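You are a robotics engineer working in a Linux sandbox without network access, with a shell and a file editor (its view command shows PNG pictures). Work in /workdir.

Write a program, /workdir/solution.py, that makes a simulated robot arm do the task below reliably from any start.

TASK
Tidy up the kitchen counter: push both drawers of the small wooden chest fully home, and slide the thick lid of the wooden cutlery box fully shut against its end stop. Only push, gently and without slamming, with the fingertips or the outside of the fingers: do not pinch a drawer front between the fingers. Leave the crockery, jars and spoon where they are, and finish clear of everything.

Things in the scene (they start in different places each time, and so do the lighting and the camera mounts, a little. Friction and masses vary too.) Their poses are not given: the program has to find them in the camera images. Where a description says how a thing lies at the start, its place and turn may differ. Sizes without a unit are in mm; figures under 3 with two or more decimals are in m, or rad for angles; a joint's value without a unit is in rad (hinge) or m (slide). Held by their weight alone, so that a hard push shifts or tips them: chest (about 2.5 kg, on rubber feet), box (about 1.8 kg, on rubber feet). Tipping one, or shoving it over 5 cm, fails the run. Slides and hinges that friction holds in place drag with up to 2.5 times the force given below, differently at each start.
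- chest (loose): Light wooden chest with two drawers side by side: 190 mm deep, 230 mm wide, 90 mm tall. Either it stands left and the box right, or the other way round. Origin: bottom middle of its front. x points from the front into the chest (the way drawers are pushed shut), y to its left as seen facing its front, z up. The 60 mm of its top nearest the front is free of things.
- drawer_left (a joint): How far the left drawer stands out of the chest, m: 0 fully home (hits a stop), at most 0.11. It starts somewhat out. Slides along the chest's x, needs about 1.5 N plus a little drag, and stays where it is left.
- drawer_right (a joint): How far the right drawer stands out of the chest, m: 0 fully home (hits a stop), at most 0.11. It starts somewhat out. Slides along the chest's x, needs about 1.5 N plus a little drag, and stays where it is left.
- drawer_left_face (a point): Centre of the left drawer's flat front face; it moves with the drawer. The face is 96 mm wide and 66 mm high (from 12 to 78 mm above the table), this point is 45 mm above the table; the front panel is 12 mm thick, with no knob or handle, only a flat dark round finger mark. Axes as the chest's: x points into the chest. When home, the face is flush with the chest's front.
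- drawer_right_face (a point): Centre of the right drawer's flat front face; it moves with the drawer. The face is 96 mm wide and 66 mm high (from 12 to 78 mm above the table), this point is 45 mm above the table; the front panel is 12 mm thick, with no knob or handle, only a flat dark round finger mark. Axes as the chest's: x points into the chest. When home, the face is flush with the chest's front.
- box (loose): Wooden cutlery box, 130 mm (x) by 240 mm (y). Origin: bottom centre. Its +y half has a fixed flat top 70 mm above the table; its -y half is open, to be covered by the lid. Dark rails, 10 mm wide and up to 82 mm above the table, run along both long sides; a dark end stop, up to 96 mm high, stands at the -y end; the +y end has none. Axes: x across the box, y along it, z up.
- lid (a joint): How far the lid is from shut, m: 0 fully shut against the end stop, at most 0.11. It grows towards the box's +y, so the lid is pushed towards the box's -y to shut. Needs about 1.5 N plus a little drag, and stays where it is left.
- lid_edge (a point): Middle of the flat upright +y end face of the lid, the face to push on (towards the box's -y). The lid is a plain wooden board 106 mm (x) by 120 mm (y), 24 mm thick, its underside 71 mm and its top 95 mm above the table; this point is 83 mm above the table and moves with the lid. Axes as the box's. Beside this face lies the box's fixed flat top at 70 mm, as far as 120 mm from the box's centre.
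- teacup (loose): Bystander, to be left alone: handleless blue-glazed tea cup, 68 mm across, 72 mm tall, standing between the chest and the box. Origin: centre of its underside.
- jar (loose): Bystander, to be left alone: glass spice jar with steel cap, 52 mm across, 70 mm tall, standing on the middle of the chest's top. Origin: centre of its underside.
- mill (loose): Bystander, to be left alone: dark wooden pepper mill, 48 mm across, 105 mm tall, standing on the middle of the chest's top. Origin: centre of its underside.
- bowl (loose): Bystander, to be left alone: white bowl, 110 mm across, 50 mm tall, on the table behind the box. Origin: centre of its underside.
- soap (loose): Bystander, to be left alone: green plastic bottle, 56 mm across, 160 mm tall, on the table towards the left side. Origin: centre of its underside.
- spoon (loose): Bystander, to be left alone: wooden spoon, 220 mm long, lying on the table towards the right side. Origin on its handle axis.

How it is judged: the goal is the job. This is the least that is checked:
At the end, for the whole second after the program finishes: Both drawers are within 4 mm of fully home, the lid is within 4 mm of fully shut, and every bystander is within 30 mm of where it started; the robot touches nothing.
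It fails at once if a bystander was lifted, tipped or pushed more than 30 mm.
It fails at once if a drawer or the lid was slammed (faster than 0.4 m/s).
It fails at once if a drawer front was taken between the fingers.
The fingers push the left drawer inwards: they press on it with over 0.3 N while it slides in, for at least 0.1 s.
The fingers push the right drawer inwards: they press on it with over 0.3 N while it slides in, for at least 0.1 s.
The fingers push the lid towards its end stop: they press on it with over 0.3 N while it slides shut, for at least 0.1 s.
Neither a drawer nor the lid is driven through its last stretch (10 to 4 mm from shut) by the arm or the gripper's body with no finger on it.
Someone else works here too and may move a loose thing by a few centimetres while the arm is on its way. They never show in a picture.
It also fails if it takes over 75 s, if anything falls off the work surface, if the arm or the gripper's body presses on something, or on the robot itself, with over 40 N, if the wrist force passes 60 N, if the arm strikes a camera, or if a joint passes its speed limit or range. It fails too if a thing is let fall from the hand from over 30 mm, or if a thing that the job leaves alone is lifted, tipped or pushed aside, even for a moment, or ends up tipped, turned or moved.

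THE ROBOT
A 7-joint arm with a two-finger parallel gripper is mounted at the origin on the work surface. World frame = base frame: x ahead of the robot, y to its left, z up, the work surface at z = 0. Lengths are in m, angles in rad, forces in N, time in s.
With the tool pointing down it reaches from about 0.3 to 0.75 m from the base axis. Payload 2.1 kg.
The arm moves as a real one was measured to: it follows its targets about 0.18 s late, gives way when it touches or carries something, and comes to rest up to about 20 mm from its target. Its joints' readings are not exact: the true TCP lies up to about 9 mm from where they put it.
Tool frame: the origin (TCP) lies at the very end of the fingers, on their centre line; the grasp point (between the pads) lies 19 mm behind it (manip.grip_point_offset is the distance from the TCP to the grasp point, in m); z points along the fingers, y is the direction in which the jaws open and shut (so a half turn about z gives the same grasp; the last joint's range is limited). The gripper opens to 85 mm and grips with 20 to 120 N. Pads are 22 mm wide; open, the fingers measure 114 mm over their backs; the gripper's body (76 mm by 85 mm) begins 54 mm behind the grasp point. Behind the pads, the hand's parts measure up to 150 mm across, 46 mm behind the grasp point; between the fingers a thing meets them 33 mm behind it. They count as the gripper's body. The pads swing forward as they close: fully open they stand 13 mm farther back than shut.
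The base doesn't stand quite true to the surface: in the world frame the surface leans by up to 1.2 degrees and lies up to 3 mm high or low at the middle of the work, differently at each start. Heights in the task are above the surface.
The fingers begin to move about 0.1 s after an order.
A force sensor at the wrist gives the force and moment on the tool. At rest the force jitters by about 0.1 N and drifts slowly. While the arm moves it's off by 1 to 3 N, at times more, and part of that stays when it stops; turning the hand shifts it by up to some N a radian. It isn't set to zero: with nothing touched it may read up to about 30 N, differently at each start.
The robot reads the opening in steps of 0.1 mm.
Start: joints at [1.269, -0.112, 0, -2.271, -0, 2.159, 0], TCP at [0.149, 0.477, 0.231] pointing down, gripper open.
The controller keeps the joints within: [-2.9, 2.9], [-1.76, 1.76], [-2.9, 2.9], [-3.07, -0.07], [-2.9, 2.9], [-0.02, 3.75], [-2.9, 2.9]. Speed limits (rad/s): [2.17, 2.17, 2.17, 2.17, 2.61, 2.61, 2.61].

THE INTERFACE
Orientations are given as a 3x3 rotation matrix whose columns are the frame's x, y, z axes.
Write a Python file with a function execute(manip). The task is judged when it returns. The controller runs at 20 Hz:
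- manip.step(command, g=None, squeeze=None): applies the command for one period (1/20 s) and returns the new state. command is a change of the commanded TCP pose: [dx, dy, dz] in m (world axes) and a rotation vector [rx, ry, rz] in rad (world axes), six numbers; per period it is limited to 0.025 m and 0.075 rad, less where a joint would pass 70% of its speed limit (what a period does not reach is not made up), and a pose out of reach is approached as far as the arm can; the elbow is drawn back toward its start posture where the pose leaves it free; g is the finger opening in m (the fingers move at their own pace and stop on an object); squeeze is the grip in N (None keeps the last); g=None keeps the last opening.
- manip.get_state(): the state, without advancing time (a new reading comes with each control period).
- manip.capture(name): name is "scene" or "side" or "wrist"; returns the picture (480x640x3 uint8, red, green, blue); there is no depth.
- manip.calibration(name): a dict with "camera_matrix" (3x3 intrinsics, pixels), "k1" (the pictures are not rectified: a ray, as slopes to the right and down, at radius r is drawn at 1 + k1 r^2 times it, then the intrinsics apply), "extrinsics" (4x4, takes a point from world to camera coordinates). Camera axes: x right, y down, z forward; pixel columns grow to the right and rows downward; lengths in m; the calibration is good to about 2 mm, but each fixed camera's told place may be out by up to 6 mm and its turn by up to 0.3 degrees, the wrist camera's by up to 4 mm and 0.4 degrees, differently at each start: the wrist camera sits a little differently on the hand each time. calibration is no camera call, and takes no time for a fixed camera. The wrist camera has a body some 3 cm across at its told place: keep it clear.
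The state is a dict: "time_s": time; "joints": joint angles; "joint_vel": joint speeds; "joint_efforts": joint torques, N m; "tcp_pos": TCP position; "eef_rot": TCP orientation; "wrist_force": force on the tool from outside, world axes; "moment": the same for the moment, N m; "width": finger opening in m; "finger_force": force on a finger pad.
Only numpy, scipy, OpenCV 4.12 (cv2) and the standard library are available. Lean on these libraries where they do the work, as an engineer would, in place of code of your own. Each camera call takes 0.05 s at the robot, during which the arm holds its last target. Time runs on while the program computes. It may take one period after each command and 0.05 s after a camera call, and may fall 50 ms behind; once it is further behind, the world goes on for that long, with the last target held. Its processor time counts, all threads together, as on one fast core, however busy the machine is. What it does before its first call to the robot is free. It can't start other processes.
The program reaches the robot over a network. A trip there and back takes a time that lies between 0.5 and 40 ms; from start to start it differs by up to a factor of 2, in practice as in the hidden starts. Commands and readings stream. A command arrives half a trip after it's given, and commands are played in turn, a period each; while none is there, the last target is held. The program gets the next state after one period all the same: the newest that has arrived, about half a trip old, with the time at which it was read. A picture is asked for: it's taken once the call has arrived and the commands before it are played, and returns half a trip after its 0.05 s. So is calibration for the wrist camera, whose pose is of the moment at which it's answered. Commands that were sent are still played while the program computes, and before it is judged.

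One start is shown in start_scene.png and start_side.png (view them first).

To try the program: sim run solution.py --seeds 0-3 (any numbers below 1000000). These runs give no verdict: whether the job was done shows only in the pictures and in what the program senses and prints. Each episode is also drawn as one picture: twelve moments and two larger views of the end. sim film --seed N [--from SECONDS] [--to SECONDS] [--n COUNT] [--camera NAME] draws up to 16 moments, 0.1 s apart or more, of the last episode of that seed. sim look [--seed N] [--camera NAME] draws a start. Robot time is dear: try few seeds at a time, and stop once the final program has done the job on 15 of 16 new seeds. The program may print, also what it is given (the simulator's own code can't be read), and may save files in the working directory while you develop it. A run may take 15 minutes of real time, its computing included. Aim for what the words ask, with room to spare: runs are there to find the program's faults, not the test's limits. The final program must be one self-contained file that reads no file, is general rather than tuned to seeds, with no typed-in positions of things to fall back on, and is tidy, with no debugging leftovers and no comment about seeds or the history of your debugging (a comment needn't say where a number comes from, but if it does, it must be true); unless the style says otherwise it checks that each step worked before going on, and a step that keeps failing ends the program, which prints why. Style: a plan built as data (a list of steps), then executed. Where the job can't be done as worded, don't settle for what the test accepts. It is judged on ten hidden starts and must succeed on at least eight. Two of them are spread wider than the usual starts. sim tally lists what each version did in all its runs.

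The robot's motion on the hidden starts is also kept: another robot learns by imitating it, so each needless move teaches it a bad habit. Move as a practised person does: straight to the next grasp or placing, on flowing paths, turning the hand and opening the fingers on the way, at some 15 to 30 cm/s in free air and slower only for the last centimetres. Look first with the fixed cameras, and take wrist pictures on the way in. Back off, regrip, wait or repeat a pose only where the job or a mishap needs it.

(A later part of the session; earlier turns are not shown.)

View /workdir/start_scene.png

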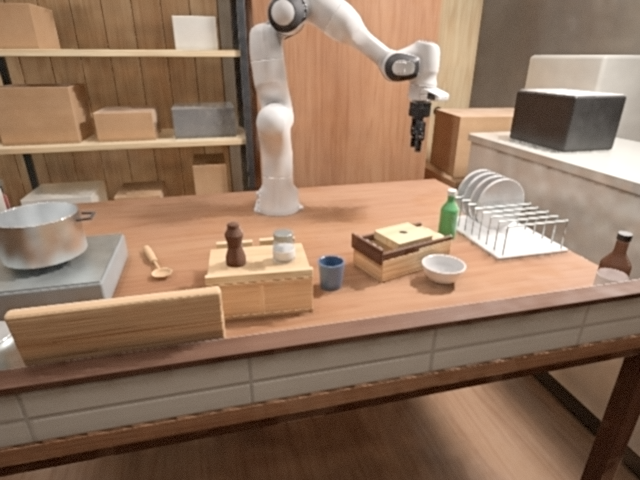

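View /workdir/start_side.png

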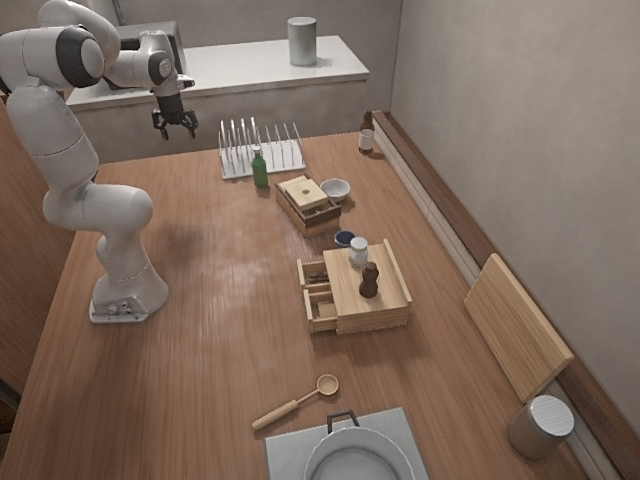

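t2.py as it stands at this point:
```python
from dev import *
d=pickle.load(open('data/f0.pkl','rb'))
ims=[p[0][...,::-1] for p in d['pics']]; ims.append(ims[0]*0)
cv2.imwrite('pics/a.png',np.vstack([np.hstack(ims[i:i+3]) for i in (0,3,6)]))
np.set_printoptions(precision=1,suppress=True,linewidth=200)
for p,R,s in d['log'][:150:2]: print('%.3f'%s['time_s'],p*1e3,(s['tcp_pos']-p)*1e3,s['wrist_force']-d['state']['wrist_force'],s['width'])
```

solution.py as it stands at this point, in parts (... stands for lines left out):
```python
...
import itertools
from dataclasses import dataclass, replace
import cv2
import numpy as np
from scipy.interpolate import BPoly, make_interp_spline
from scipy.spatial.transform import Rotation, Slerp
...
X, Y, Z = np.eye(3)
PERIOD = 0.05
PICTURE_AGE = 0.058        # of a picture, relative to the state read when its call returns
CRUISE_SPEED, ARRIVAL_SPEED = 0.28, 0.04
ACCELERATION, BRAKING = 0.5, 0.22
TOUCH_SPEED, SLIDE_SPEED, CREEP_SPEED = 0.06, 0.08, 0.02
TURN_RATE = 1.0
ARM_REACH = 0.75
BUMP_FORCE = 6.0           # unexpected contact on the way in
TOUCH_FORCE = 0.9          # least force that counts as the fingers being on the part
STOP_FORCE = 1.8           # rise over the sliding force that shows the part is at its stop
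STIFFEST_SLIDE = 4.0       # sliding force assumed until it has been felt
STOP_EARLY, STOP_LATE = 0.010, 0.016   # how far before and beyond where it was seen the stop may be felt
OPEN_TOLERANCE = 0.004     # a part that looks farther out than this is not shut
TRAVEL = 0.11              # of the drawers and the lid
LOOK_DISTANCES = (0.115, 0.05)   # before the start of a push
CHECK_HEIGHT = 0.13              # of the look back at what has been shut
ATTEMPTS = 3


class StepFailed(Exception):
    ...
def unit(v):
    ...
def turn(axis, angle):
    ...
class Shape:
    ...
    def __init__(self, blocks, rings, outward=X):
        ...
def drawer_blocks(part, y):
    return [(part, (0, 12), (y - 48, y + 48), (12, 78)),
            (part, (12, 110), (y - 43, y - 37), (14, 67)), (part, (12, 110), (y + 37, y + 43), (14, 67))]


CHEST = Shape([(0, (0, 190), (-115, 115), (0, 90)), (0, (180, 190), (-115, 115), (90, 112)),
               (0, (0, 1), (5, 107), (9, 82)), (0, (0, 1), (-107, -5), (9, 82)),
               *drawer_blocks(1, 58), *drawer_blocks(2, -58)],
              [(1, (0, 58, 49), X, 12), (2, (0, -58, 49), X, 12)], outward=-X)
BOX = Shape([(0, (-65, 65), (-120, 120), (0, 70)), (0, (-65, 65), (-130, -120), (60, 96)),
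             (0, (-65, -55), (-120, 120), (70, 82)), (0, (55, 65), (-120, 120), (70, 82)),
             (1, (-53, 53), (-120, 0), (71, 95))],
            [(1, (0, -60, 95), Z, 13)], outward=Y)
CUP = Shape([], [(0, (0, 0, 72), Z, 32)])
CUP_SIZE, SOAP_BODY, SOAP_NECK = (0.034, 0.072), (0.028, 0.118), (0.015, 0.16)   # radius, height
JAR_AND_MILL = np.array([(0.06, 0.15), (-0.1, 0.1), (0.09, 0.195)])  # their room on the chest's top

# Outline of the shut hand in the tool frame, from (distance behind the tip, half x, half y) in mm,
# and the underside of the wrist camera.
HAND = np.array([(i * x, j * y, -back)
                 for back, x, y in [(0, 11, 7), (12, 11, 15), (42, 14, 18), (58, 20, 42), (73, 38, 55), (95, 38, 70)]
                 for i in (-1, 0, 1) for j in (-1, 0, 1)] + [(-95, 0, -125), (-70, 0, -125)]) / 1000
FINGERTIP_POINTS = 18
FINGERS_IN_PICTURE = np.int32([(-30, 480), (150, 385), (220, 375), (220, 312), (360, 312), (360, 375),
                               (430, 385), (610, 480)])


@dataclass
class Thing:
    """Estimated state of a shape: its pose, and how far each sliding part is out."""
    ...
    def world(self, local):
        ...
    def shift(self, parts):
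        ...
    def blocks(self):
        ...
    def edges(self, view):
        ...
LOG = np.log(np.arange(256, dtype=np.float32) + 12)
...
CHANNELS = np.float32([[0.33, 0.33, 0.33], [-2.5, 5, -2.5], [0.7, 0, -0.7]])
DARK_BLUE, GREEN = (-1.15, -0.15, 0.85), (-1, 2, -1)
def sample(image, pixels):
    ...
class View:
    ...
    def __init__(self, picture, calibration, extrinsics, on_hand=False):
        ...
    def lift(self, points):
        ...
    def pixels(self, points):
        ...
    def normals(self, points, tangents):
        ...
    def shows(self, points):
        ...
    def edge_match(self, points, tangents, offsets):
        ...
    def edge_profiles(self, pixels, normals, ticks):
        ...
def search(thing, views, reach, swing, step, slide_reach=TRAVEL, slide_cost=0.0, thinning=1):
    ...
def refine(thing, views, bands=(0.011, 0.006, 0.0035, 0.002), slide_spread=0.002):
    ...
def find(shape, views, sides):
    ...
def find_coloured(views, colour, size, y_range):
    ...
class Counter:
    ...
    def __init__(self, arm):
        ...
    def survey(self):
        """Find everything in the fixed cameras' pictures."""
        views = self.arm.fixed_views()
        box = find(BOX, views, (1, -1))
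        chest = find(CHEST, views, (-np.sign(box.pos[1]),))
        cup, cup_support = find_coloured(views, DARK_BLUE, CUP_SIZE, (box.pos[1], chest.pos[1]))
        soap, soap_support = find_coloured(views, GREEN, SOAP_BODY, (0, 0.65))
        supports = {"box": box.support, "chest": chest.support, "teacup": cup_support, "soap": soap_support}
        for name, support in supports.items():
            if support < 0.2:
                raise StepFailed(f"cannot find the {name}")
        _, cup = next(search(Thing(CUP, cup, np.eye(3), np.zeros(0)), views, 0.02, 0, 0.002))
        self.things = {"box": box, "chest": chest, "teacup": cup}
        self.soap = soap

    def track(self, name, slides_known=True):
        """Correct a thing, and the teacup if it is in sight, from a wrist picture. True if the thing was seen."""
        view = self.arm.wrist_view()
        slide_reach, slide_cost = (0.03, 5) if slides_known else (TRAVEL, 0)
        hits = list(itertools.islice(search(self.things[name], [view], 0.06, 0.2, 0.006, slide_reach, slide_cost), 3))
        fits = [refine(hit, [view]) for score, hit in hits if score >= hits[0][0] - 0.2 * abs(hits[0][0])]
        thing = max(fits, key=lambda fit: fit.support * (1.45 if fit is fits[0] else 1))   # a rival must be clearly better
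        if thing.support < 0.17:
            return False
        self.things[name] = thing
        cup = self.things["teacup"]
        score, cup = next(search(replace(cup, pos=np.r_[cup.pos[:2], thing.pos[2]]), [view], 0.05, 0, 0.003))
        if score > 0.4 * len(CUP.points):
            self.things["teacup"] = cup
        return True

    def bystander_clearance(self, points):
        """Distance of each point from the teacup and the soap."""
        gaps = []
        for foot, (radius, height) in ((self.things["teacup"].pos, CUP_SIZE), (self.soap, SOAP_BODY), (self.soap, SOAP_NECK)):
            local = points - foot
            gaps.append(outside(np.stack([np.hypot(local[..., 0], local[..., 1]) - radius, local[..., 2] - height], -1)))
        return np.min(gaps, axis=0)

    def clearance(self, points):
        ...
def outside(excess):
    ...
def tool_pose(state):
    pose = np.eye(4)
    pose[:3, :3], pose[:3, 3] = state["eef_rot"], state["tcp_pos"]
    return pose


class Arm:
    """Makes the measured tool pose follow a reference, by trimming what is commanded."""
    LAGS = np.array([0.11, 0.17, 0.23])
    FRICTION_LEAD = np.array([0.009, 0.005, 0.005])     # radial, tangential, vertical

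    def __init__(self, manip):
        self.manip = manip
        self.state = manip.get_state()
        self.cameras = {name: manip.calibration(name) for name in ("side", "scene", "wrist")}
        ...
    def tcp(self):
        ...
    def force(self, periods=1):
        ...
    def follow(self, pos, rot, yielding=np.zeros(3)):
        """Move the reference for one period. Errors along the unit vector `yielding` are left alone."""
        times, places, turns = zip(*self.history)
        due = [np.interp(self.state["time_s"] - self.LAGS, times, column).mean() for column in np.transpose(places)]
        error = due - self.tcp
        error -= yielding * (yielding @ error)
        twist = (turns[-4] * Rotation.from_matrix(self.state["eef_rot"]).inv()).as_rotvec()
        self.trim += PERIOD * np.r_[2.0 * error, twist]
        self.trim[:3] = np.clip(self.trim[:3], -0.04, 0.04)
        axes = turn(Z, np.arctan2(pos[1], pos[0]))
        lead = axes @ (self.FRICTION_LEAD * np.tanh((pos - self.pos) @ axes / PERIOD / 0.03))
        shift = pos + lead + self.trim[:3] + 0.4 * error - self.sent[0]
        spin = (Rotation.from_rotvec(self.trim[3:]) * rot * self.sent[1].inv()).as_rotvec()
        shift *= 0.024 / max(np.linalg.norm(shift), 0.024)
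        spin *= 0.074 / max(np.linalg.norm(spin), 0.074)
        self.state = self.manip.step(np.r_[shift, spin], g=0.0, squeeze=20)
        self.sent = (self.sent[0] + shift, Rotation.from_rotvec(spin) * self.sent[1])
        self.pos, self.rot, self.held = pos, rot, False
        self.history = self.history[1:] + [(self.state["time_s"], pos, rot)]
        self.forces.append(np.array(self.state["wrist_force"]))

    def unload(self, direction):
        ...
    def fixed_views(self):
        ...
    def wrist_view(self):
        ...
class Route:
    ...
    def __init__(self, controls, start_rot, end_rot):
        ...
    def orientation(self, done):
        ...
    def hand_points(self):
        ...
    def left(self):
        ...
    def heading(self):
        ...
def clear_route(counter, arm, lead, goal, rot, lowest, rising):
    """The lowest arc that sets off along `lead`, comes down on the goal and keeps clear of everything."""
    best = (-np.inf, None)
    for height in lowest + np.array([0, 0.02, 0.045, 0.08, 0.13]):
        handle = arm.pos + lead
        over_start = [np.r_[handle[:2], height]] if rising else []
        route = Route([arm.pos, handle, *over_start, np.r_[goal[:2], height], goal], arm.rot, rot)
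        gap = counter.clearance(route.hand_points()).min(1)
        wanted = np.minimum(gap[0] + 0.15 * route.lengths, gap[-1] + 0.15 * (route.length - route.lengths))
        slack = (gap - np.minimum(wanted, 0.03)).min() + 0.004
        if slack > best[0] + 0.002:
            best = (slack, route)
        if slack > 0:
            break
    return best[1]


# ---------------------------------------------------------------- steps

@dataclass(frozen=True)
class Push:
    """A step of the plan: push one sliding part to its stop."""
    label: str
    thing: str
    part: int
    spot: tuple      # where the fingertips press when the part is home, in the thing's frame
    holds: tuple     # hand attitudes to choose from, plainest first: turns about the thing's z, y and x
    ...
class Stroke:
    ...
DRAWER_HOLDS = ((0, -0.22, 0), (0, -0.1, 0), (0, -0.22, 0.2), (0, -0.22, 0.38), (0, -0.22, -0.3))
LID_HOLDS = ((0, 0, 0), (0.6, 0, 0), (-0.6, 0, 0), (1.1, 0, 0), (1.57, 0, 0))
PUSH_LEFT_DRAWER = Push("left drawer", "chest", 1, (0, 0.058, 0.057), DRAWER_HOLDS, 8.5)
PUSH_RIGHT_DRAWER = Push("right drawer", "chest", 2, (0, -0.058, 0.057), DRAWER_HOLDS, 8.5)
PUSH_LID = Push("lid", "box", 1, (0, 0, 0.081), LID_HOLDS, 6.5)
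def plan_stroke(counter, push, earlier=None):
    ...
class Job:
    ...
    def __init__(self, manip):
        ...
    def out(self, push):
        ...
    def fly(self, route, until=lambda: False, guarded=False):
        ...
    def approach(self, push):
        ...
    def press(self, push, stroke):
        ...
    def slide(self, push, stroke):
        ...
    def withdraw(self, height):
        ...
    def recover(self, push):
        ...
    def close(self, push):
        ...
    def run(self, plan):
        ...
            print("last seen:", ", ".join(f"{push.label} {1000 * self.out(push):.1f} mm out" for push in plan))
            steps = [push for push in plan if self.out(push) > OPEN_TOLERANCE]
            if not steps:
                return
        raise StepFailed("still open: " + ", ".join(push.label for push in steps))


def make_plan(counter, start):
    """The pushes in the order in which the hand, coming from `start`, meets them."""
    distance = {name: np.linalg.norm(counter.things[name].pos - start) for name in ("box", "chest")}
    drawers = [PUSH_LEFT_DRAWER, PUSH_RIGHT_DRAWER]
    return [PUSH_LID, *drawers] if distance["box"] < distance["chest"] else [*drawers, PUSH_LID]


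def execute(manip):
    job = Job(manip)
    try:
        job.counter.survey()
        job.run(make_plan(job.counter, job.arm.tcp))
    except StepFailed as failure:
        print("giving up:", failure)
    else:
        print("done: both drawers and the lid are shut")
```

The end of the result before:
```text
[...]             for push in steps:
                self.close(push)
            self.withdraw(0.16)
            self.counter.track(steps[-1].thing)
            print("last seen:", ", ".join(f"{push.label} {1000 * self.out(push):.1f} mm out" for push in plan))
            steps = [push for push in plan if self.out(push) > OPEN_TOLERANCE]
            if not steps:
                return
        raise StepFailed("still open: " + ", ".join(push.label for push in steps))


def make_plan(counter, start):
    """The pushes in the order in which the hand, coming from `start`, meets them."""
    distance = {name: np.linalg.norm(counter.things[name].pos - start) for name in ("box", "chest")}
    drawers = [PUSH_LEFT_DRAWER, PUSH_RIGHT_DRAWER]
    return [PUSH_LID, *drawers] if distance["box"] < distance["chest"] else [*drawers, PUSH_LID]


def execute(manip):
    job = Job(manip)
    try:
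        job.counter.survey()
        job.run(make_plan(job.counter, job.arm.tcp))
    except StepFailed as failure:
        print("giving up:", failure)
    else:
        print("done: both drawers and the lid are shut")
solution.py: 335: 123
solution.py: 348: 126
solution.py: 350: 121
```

```bash
cd /workdir; python3 - <<'E'
s=open('solution.py').read()
def rep(a,b):
    global s
    assert a in s,a
    s=s.replace(a,b)
i=s.index("def make_plan");j=s.index("def execute")
s=s[:i]+'''def make_plan(counter):
    """The pushes from left to right: the hand starts on the left, and the lid shuts towards the right."""
    drawers = [PUSH_LEFT_DRAWER, PUSH_RIGHT_DRAWER]
    box_on_left = counter.things["box"].pos[1] > counter.things["chest"].pos[1]
    return [PUSH_LID, *drawers] if box_on_left else [*drawers, PUSH_LID]


'''+s[j:]
rep("make_plan(job.counter, job.arm.tcp)","make_plan(job.counter)")
rep("/ PERIOD / 0.03))","/ PERIOD / 0.02))")
rep("        thing = max(fits, key=lambda fit: fit.support * (1.45 if fit is fits[0] else 1))   # a rival must be clearly better\n","        # A rival has to be clearly better supported than the best match.\n        thing = max(fits, key=lambda fit: fit.support * (1.45 if fit is fits[0] else 1))\n")
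rep("thing.support < 0.17","thing.support < LEAST_SUPPORT");rep("if support < 0.2:","if support < LEAST_SUPPORT:")
rep("TRAVEL = 0.11 ","LEAST_SUPPORT = 0.17       # below this a thing counts as not found\nTRAVEL = 0.11 ")
rep('''        for foot, (radius, height) in ((self.things["teacup"].pos, CUP_SIZE), (self.soap, SOAP_BODY), (self.soap, SOAP_NECK)):
            local = points - foot
            gaps.append(outside(np.stack([np.hypot(local[..., 0], local[..., 1]) - radius, local[..., 2] - height], -1)))
''','''        cylinders = (self.things["teacup"].pos, CUP_SIZE), (self.soap, SOAP_BODY), (self.soap, SOAP_NECK)
        for foot, (radius, height) in cylinders:
            x, y, z = np.moveaxis(points - foot, -1, 0)
            gaps.append(outside(np.stack([np.hypot(x, y) - radius, z - height], -1)))
''')
rep("FINGERTIP_POINTS = 18\n","FINGERTIP_POINTS = 18     # the first points of HAND, which do the pushing\n# The region that the shut fingers cover in a wrist picture.\n")
rep('''    spot: tuple      # where''','''    spot: tuple       # where''');rep("    holds: tuple     #","    holds: tuple      #")
rep('''the pose follow''' if 0 else '''    """Makes the measured tool pose follow a reference, by trimming what is commanded."""
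    LAGS = np.array([0.11, 0.17, 0.23])
''','''    """Makes the measured tool pose follow a reference, by trimming what is commanded."""
    LAGS = np.array([0.11, 0.17, 0.23])                 # the arm is expected at the mean of these past references
''')
open('solution.py','w').write(s)
E
awk 'length>120' solution.py; sed -n 286,372p solution.py; sim run solution.py --seeds 1000-1007 | tee f1.log
```

```text
    tiles = [Thing(shape, np.array([x, side * 0.22, 0.0]), np.eye(3), np.full(shape.slides, TRAVEL / 2))
             for x in (0.5, 0.66) for side in sides]
    rough = [hit for tile in tiles for hit in itertools.islice(search(tile, views, 0.19, 0.7, 0.011, thinning=3), 2)]
    rough.sort(key=lambda hit: -hit[0])
    fine = [next(search(thing, views, 0.024, 0.1, 0.004)) for _, thing in rough[:4]]
    return refine(max(fine, key=lambda hit: hit[0])[1], views, bands=(0.006, 0.003), slide_spread=0.01)


def find_coloured(views, colour, size, y_range):
    """Foot of the upright cylinder that stands out most from the table in that colour, and how well it does."""
    radius, height = size
    places = np.mgrid[0.3:0.8:0.006, min(y_range):max(y_range):0.006, 0:1].reshape(3, -1).T
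    probes = np.array([turn(Z, angle) @ X * radius * scale + Z * height * level
                       for level, scale in ((0.15, 0.5), (0.55, 0.7), (0.9, 0.6)) for angle in range(6)])
    score = 0
    for view in views:
        tint = cv2.transform(cv2.LUT(view.picture, LOG), np.float32([colour]))
        tint = sample(tint, view.pixels(probes[:, None] + places))
        score = score + np.clip((tint - np.median(tint[0]) - 0.25) / 0.35, 0, 1).mean(0)
    best = (score >= 0.97 * score.max()) & (np.linalg.norm(places - places[score.argmax()], axis=1) < 0.04)
    return places[best].mean(0), score.max()


class Counter:
    """What is known about the things on the counter."""

    def __init__(self, arm):
        self.arm = arm
        self.things, self.soap = {}, None

    def survey(self):
        """Find everything in the fixed cameras' pictures."""
        views = self.arm.fixed_views()
        box = find(BOX, views, (1, -1))
        chest = find(CHEST, views, (-np.sign(box.pos[1]),))
        cup, cup_support = find_coloured(views, DARK_BLUE, CUP_SIZE, (box.pos[1], chest.pos[1]))
        soap, soap_support = find_coloured(views, GREEN, SOAP_BODY, (0, 0.65))
        supports = {"box": box.support, "chest": chest.support, "teacup": cup_support, "soap": soap_support}
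        for name, support in supports.items():
            if support < LEAST_SUPPORT:
                raise StepFailed(f"cannot find the {name}")
        _, cup = next(search(Thing(CUP, cup, np.eye(3), np.zeros(0)), views, 0.02, 0, 0.002))
        self.things = {"box": box, "chest": chest, "teacup": cup}
        self.soap = soap

    def track(self, name, slides_known=True):
        """Correct a thing, and the teacup if it is in sight, from a wrist picture. True if the thing was seen."""
        view = self.arm.wrist_view()
        slide_reach, slide_cost = (0.03, 5) if slides_known else (TRAVEL, 0)
        hits = list(itertools.islice(search(self.things[name], [view], 0.06, 0.2, 0.006, slide_reach, slide_cost), 3))
        fits = [refine(hit, [view]) for score, hit in hits if score >= hits[0][0] - 0.2 * abs(hits[0][0])]
        # A rival has to be clearly better supported than the best match.
        thing = max(fits, key=lambda fit: fit.support * (1.45 if fit is fits[0] else 1))
        if thing.support < LEAST_SUPPORT:
            return False
        self.things[name] = thing
        cup = self.things["teacup"]
        score, cup = next(search(replace(cup, pos=np.r_[cup.pos[:2], thing.pos[2]]), [view], 0.05, 0, 0.003))
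        if score > 0.4 * len(CUP.points):
            self.things["teacup"] = cup
        return True

    def bystander_clearance(self, points):
        """Distance of each point from the teacup and the soap."""
        gaps = []
        cylinders = (self.things["teacup"].pos, CUP_SIZE), (self.soap, SOAP_BODY), (self.soap, SOAP_NECK)
        for foot, (radius, height) in cylinders:
            x, y, z = np.moveaxis(points - foot, -1, 0)
            gaps.append(outside(np.stack([np.hypot(x, y) - radius, z - height], -1)))
        return np.min(gaps, axis=0)

    def clearance(self, points):
        """Distance of each point from the nearest thing."""
        gap = self.bystander_clearance(points)
        for name, extra in (("chest", [JAR_AND_MILL]), ("box", [])):
            thing = self.things[name]
            local = (points - thing.pos) @ thing.rot
            for block in [*thing.blocks(), *extra]:
                gap = np.minimum(gap, outside(np.maximum(block[:, 0] - local, local - block[:, 1])))
        return gap


def outside(excess):
    """Signed distance from a solid, given how far a point lies beyond each of its bounds."""
    beyond = np.maximum(excess, 0)
    return np.sqrt(np.einsum("...i,...i", beyond, beyond)) + np.minimum(excess.max(-1), 0)

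seed 1000: ran (16.45 s, 0.67 s of it while the program computed)
  peaks (forces smoothed over 0.04 s; joint_speed as a share of its limit): {'wrist_N': 6.71, 'joint_speed': 0.33}
  printed:
    lid: pushed 48 mm, stop felt with 3.5 N at +2 mm from where it was seen
    left drawer: pushed 72 mm, stop felt with 6.0 N at +6 mm from where it was seen
    right drawer: pushed 72 mm, stop felt with 5.9 N at +0 mm from where it was seen
    last seen: lid 0.0 mm out, left drawer 0.0 mm out, right drawer 0.0 mm out
    done: both drawers and the lid are shut
seed 1001: ran (15.42 s, 0.62 s of it while the program computed)
  peaks (forces smoothed over 0.04 s; joint_speed as a share of its limit): {'wrist_N': 6.76, 'joint_speed': 0.36}
  printed:
    left drawer: pushed 38 mm, stop felt with 4.5 N at -3 mm from where it was seen
    right drawer: pushed 36 mm, stop felt with 4.0 N at -4 mm from where it was seen
    lid: pushed 93 mm, stop felt with 4.6 N at +5 mm from where it was seen
    last seen: left drawer 0.0 mm out, right drawer 0.0 mm out, lid 0.0 mm out
    done: both drawers and the lid are shut
seed 1002: ran (16.41 s, 0.52 s of it while the program computed)
  peaks (forces smoothed over 0.04 s; joint_speed as a share of its limit): {'wrist_N': 7.4, 'joint_speed': 0.43}
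  printed:
    lid: pushed 55 mm, stop felt with 4.1 N at +2 mm from where it was seen
    left drawer: pushed 52 mm, stop felt with 4.3 N at -0 mm from where it was seen
    right drawer: pushed 81 mm, stop felt with 5.0 N at -1 mm from where it was seen
    last seen: lid 0.0 mm out, left drawer 0.1 mm out, right drawer 0.3 mm out
    done: both drawers and the lid are shut
seed 1003: ran (14.84 s, 0.5 s of it while the program computed)
  peaks (forces smoothed over 0.04 s; joint_speed as a share of its limit): {'wrist_N': 8.19, 'joint_speed': 0.35}
  printed:
    left drawer: pushed 70 mm, stop felt with 5.5 N at -7 mm from where it was seen
    right drawer: pushed 42 mm, stop felt with 6.0 N at -4 mm from where it was seen
    lid: pushed 42 mm, stop felt with 5.0 N at +1 mm from where it was seen
    last seen: left drawer 0.0 mm out, right drawer 0.0 mm out, lid 0.0 mm out
    done: both drawers and the lid are shut
seed 1004: ran (15.07 s, 0.54 s of it while the program computed)
  peaks (forces smoothed over 0.04 s; joint_speed as a share of its limit): {'wrist_N': 7.89, 'joint_speed': 0.43}
  printed:
    left drawer: pushed 75 mm, stop felt with 5.9 N at -4 mm from where it was seen
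    right drawer: pushed 67 mm, stop felt with 5.6 N at -4 mm from where it was seen
    lid: pushed 45 mm, stop felt with 4.9 N at +4 mm from where it was seen
    last seen: left drawer 1.1 mm out, right drawer 0.7 mm out, lid 0.0 mm out
    done: both drawers and the lid are shut
seed 1005: ran (15.7 s, 0.61 s of it while the program computed)
  peaks (forces smoothed over 0.04 s; joint_speed as a share of its limit): {'wrist_N': 8.03, 'joint_speed': 0.41}
  printed:
    left drawer: pushed 46 mm, stop felt with 5.3 N at +4 mm from where it was seen
    right drawer: pushed 81 mm, stop felt with 6.2 N at +2 mm from where it was seen
    lid: pushed 43 mm, stop felt with 3.7 N at +3 mm from where it was seen
    last seen: left drawer 0.0 mm out, right drawer 0.0 mm out, lid 0.0 mm out
    done: both drawers and the lid are shut
seed 1006: ran (16.67 s, 0.63 s of it while the program computed)
  peaks (forces smoothed over 0.04 s; joint_speed as a share of its limit): {'wrist_N': 7.97, 'joint_speed': 0.43}
  printed:
    lid: pushed 76 mm, stop felt with 4.4 N at +4 mm from where it was seen
    left drawer: pushed 58 mm, stop felt with 6.1 N at -1 mm from where it was seen
    right drawer: pushed 80 mm, stop felt with 4.3 N at -2 mm from where it was seen
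    last seen: lid 0.0 mm out, left drawer 0.0 mm out, right drawer 0.8 mm out
    done: both drawers and the lid are shut
seed 1007: ran (15.92 s, 0.8 s of it while the program computed)
  peaks (forces smoothed over 0.04 s; joint_speed as a share of its limit): {'wrist_N': 5.96, 'joint_speed': 0.32}
  printed:
    lid: pushed 62 mm, stop felt with 4.2 N at +1 mm from where it was seen
    left drawer: pushed 32 mm, stop felt with 3.9 N at +1 mm from where it was seen
    right drawer: pushed 77 mm, stop felt with 4.5 N at -2 mm from where it was seen
    last seen: lid 0.0 mm out, left drawer 0.0 mm out, right drawer 0.0 mm out
    done: both drawers and the lid are shut
seed 1000 drawn, picture: /workdir/pics/film_53_1000.png
seed 1001 drawn, picture: /workdir/pics/film_53_1001.png
seed 1002 drawn, picture: /workdir/pics/film_53_1002.png
seed 1003 drawn, picture: /workdir/pics/film_53_1003.png
seed 1004 drawn, picture: /workdir/pics/film_53_1004.png
seed 1005 drawn, picture: /workdir/pics/film_53_1005.png
seed 1006 drawn, picture: /workdir/pics/film_53_1006.png
seed 1007 drawn, picture: /workdir/pics/film_53_1007.png
8 run
```

```bash
cd /workdir; cat > chk.py <<'E'
import sys,subprocess,glob,cv2,numpy as np
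rows=[]
for s in sys.argv[1:]:
    p=subprocess.run(f'sim film --seed {s} --camera scene --n 2'.split(),capture_output=True,text=True).stdout.split()[-1]
    f=cv2.imread(p);h,w=f.shape[:2]
    if not rows: print(f.shape)
    w1=h*4//3;a,b=[cv2.resize(cv2.cvtColor(f[:,i*w1:(i+1)*w1],cv2.COLOR_BGR2GRAY),(640,480),interpolation=cv2.INTER_CUBIC)[150:370,110:550] for i in (0,1)]
    d=cv2.resize(np.dstack([a,a,b]),(600,300),interpolation=cv2.INTER_CUBIC)
    e=cv2.imread(sorted(glob.glob(f'pics/film_*_{s}.png'))[-1])[675:,:600];e=cv2.resize(e,(400,300),interpolation=cv2.INTER_AREA)
    im=np.hstack([d,e]);cv2.putText(im,s,(5,25),0,.8,(0,255,255),2);rows.append(im)
cv2.imwrite('pics/a.png',np.vstack([np.hstack(rows[i:i+2]) for i in range(0,len(rows),2)]))
E
python3 chk.py $(seq 1000 1007)
```

View /workdir/pics/a.png

```text
(450, 1200, 3)
```

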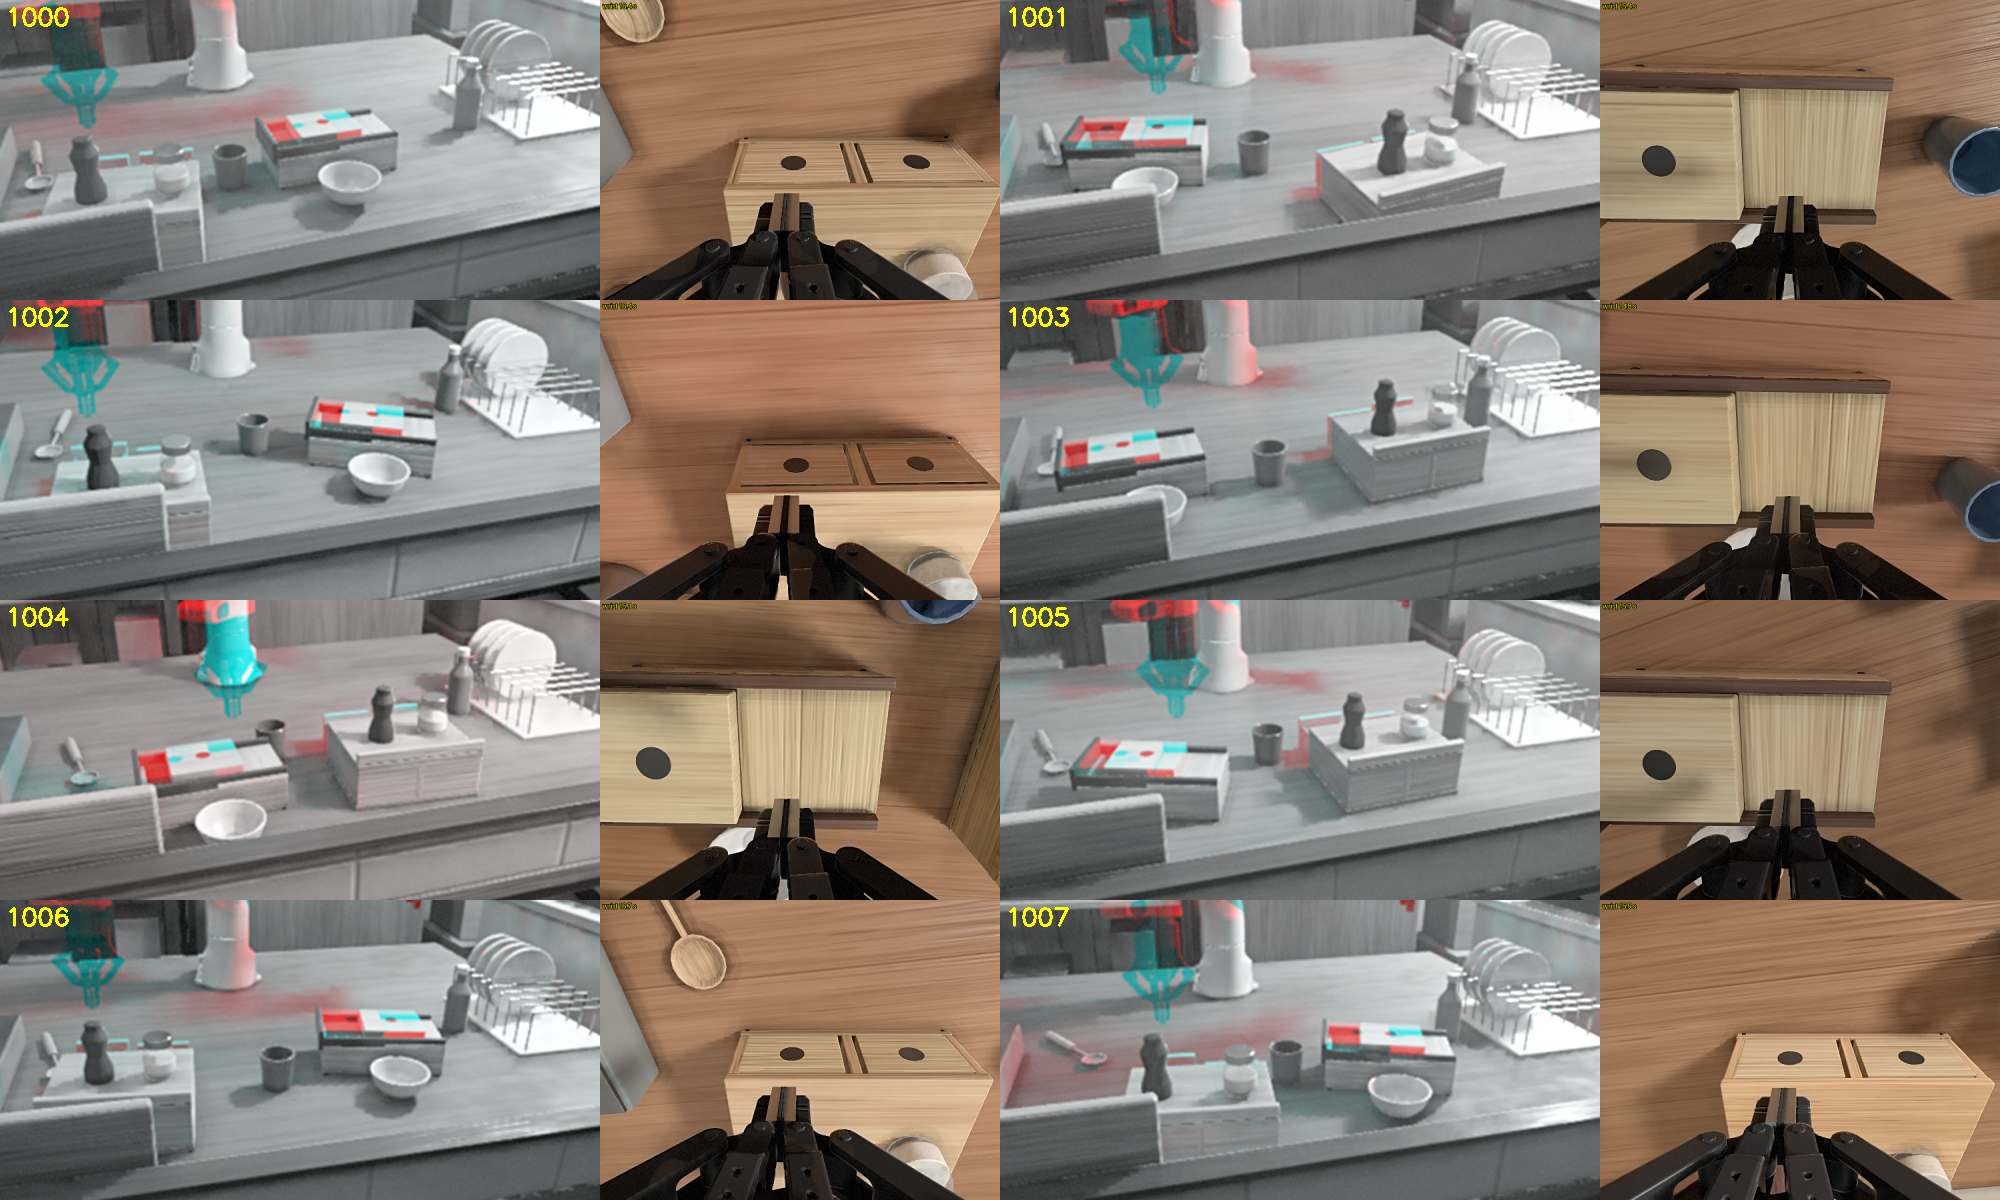

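```bash
cd /workdir; sim run solution.py --seeds 1008-1015 | tee f2.log | grep -v 'drawn\|printed'; python3 chk.py $(seq 1008 1015); sim tally
```

View /workdir/pics/a.png

```text
seed 1008: ran (15.97 s, 0.54 s of it while the program computed)
  peaks (forces smoothed over 0.04 s; joint_speed as a share of its limit): {'wrist_N': 6.74, 'joint_speed': 0.48}
    lid: pushed 46 mm, stop felt with 5.3 N at +2 mm from where it was seen
    left drawer: pushed 51 mm, stop felt with 5.6 N at -0 mm from where it was seen
    right drawer: pushed 41 mm, stop felt with 4.5 N at +1 mm from where it was seen
    last seen: lid 0.0 mm out, left drawer 0.6 mm out, right drawer 0.3 mm out
    done: both drawers and the lid are shut
seed 1009: ran (15.12 s, 0.54 s of it while the program computed)
  peaks (forces smoothed over 0.04 s; joint_speed as a share of its limit): {'wrist_N': 7.7, 'joint_speed': 0.4}
    left drawer: pushed 38 mm, stop felt with 5.4 N at -2 mm from where it was seen
    right drawer: pushed 83 mm, stop felt with 4.1 N at -4 mm from where it was seen
    lid: pushed 36 mm, stop felt with 5.6 N at +2 mm from where it was seen
    last seen: left drawer 0.0 mm out, right drawer 0.0 mm out, lid 0.0 mm out
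    done: both drawers and the lid are shut
seed 1010: ran (16.19 s, 0.51 s of it while the program computed)
  peaks (forces smoothed over 0.04 s; joint_speed as a share of its limit): {'wrist_N': 6.78, 'joint_speed': 0.38}
    lid: pushed 86 mm, stop felt with 4.6 N at +3 mm from where it was seen
    left drawer: pushed 64 mm, stop felt with 5.1 N at +1 mm from where it was seen
    right drawer: pushed 43 mm, stop felt with 4.1 N at +3 mm from where it was seen
    last seen: lid 0.0 mm out, left drawer 0.5 mm out, right drawer 0.6 mm out
    done: both drawers and the lid are shut
seed 1011: ran (15.22 s, 0.58 s of it while the program computed)
  peaks (forces smoothed over 0.04 s; joint_speed as a share of its limit): {'wrist_N': 7.97, 'joint_speed': 0.41}
    lid: pushed 55 mm, stop felt with 5.3 N at +2 mm from where it was seen
    left drawer: pushed 58 mm, stop felt with 4.9 N at -3 mm from where it was seen
    right drawer: pushed 33 mm, stop felt with 4.6 N at -3 mm from where it was seen
    last seen: lid 0.0 mm out, left drawer 0.4 mm out, right drawer 0.6 mm out
    done: both drawers and the lid are shut
seed 1012: ran (15.04 s, 0.59 s of it while the program computed)
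  peaks (forces smoothed over 0.04 s; joint_speed as a share of its limit): {'wrist_N': 6.52, 'joint_speed': 0.36}
    left drawer: pushed 67 mm, stop felt with 4.5 N at -1 mm from where it was seen
    right drawer: pushed 71 mm, stop felt with 4.4 N at -5 mm from where it was seen
    lid: pushed 45 mm, stop felt with 5.6 N at -1 mm from where it was seen
    last seen: left drawer 0.9 mm out, right drawer 0.8 mm out, lid 0.0 mm out
    done: both drawers and the lid are shut
seed 1013: ran (14.78 s, 0.59 s of it while the program computed)
  peaks (forces smoothed over 0.04 s; joint_speed as a share of its limit): {'wrist_N': 6.04, 'joint_speed': 0.36}
    left drawer: pushed 56 mm, stop felt with 5.4 N at +2 mm from where it was seen
    right drawer: pushed 57 mm, stop felt with 3.8 N at -2 mm from where it was seen
    lid: pushed 39 mm, stop felt with 3.9 N at +1 mm from where it was seen
    last seen: left drawer 0.0 mm out, right drawer 0.0 mm out, lid 0.0 mm out
    done: both drawers and the lid are shut
seed 1014: ran (15.47 s, 0.57 s of it while the program computed)
  peaks (forces smoothed over 0.04 s; joint_speed as a share of its limit): {'wrist_N': 7.98, 'joint_speed': 0.53}
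    lid: pushed 62 mm, stop felt with 4.7 N at +2 mm from where it was seen
    left drawer: pushed 61 mm, stop felt with 5.0 N at -3 mm from where it was seen
    right drawer: pushed 73 mm, stop felt with 5.1 N at -4 mm from where it was seen
    last seen: lid 0.0 mm out, left drawer 0.0 mm out, right drawer 0.0 mm out
    done: both drawers and the lid are shut
seed 1015: ran (15.21 s, 0.57 s of it while the program computed)
  peaks (forces smoothed over 0.04 s; joint_speed as a share of its limit): {'wrist_N': 8.99, 'joint_speed': 0.48}
    lid: pushed 40 mm, stop felt with 3.9 N at +6 mm from where it was seen
    left drawer: pushed 47 mm, stop felt with 7.9 N at -1 mm from where it was seen
    right drawer: pushed 45 mm, stop felt with 5.6 N at -2 mm from where it was seen
    last seen: lid 0.0 mm out, left drawer 0.0 mm out, right drawer 0.0 mm out
    done: both drawers and the lid are shut
8 run
(450, 1200, 3)
version 1, probe.py: 2 runs, on seeds 0-1; peak wrist force 0 N, highest fall 0 mm, largest shift of a thing to be left alone 0 mm
version 2, probe.py: 24 runs, on seeds 0-23; peak wrist force 0 N, highest fall 0 mm, largest shift of a thing to be left alone 0 mm
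version 3, probe2.py: 1 runs, on seeds 0; peak wrist force 1 N, highest fall 0 mm, largest shift of a thing to be left alone 0 mm
version 4, dbg.py: 1 runs, on seeds 1; peak wrist force 8 N, highest fall 0 mm, largest shift of a thing to be left alone 26 mm
version 5, dbg.py: 1 runs, on seeds 1; peak wrist force 7 N, highest fall 0 mm, largest shift of a thing to be left alone 0 mm
version 6, dbg.py: 4 runs, on seeds 0,2,9,13; peak wrist force 8 N, highest fall 0 mm, largest shift of a thing to be left alone 0 mm
version 7, dbg.py: 8 runs, on seeds 3-4,7-8,15,19-20,22; peak wrist force 11 N, highest fall 0 mm, largest shift of a thing to be left alone 0 mm
version 8, dbg.py: 2 runs, on seeds 11-12; peak wrist force 7 N, highest fall 0 mm, largest shift of a thing to be left alone 0 mm
version 9, dbg.py: 2 runs, on seeds 16-17; peak wrist force 10 N, highest fall 0 mm, largest shift of a thing to be left alone 0 mm
version 10, solution.py as it stands: 16 runs, on seeds 1000-1015; peak wrist force 9 N, highest fall 0 mm, largest shift of a thing to be left alone 0 mm
```

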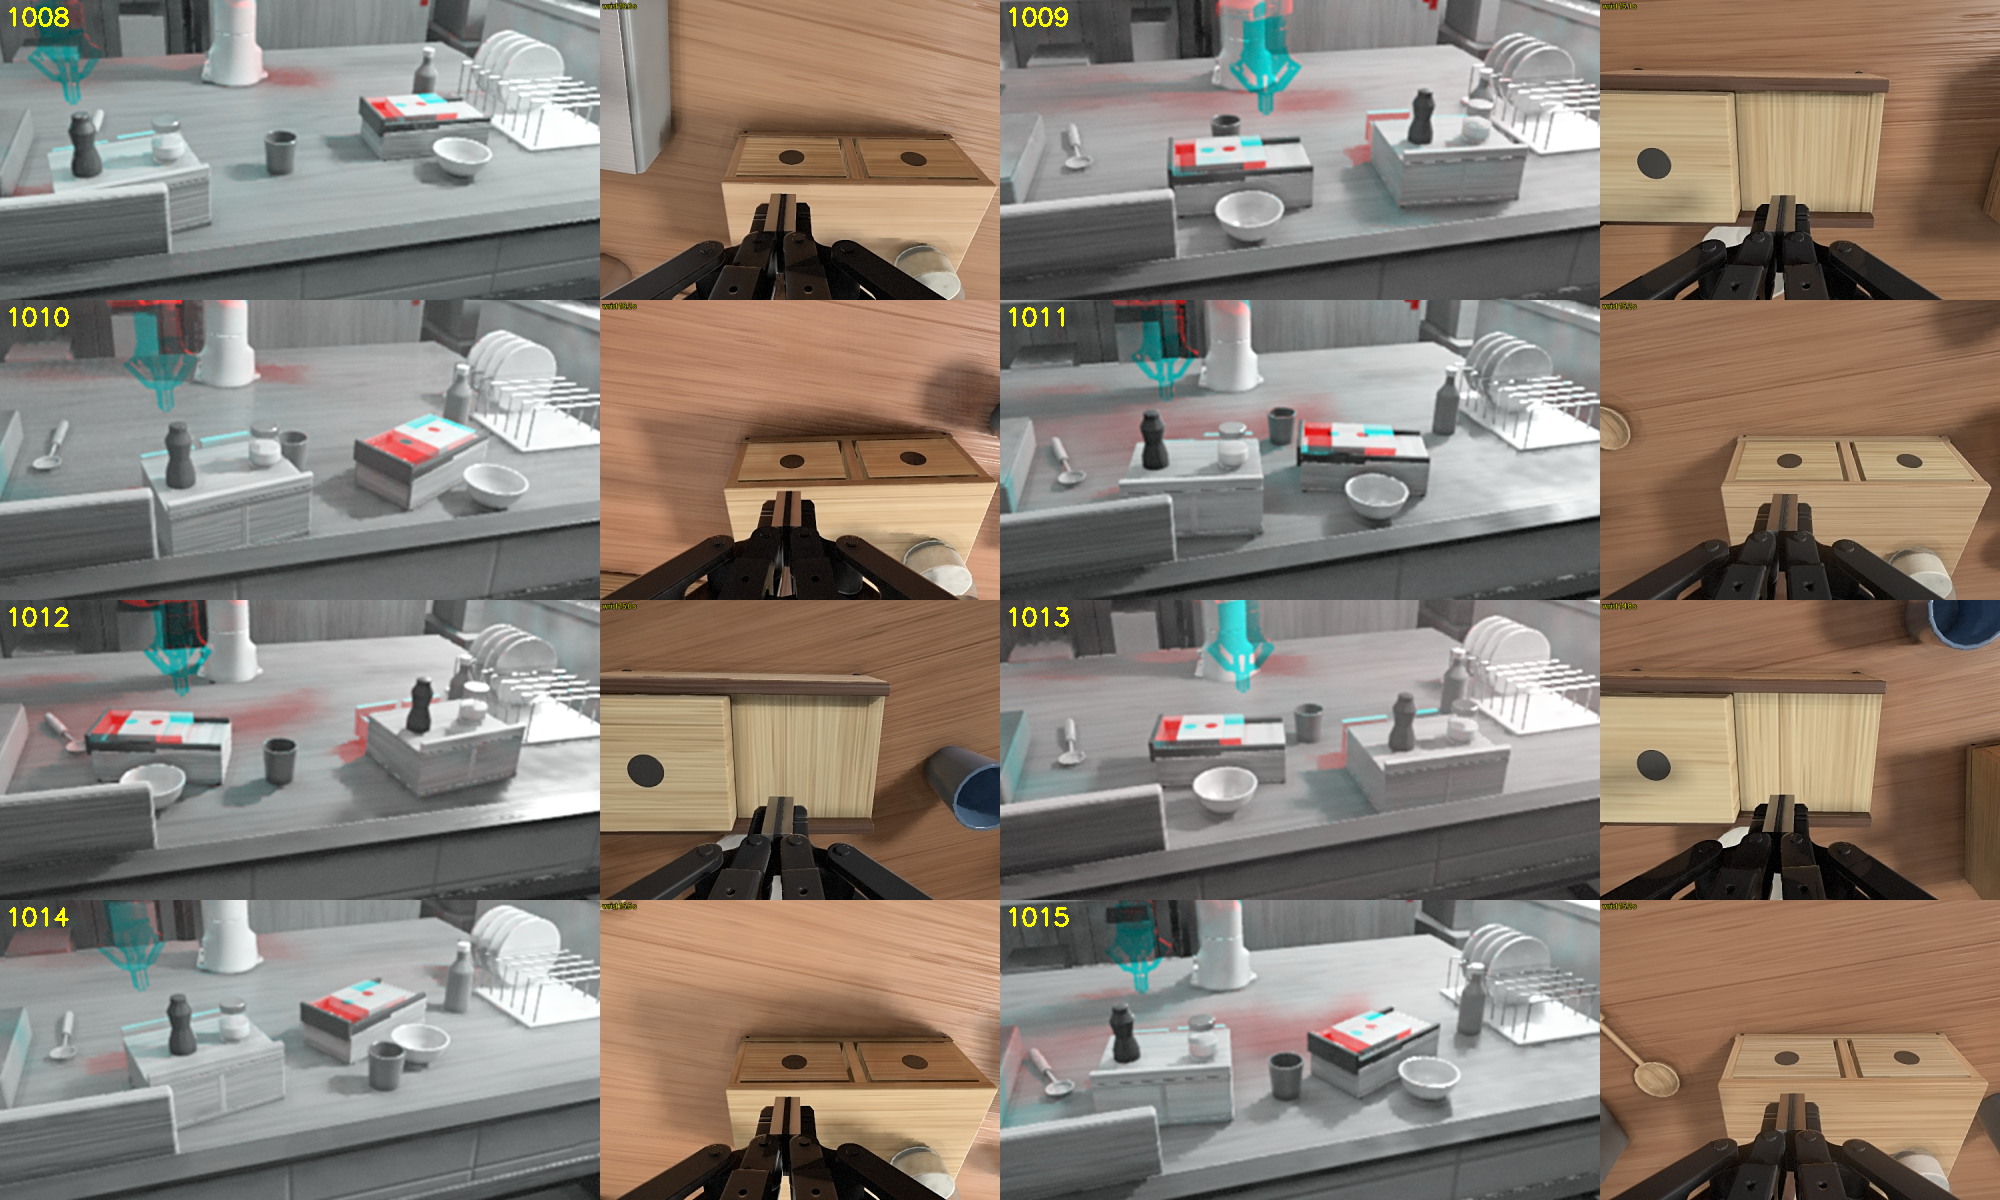

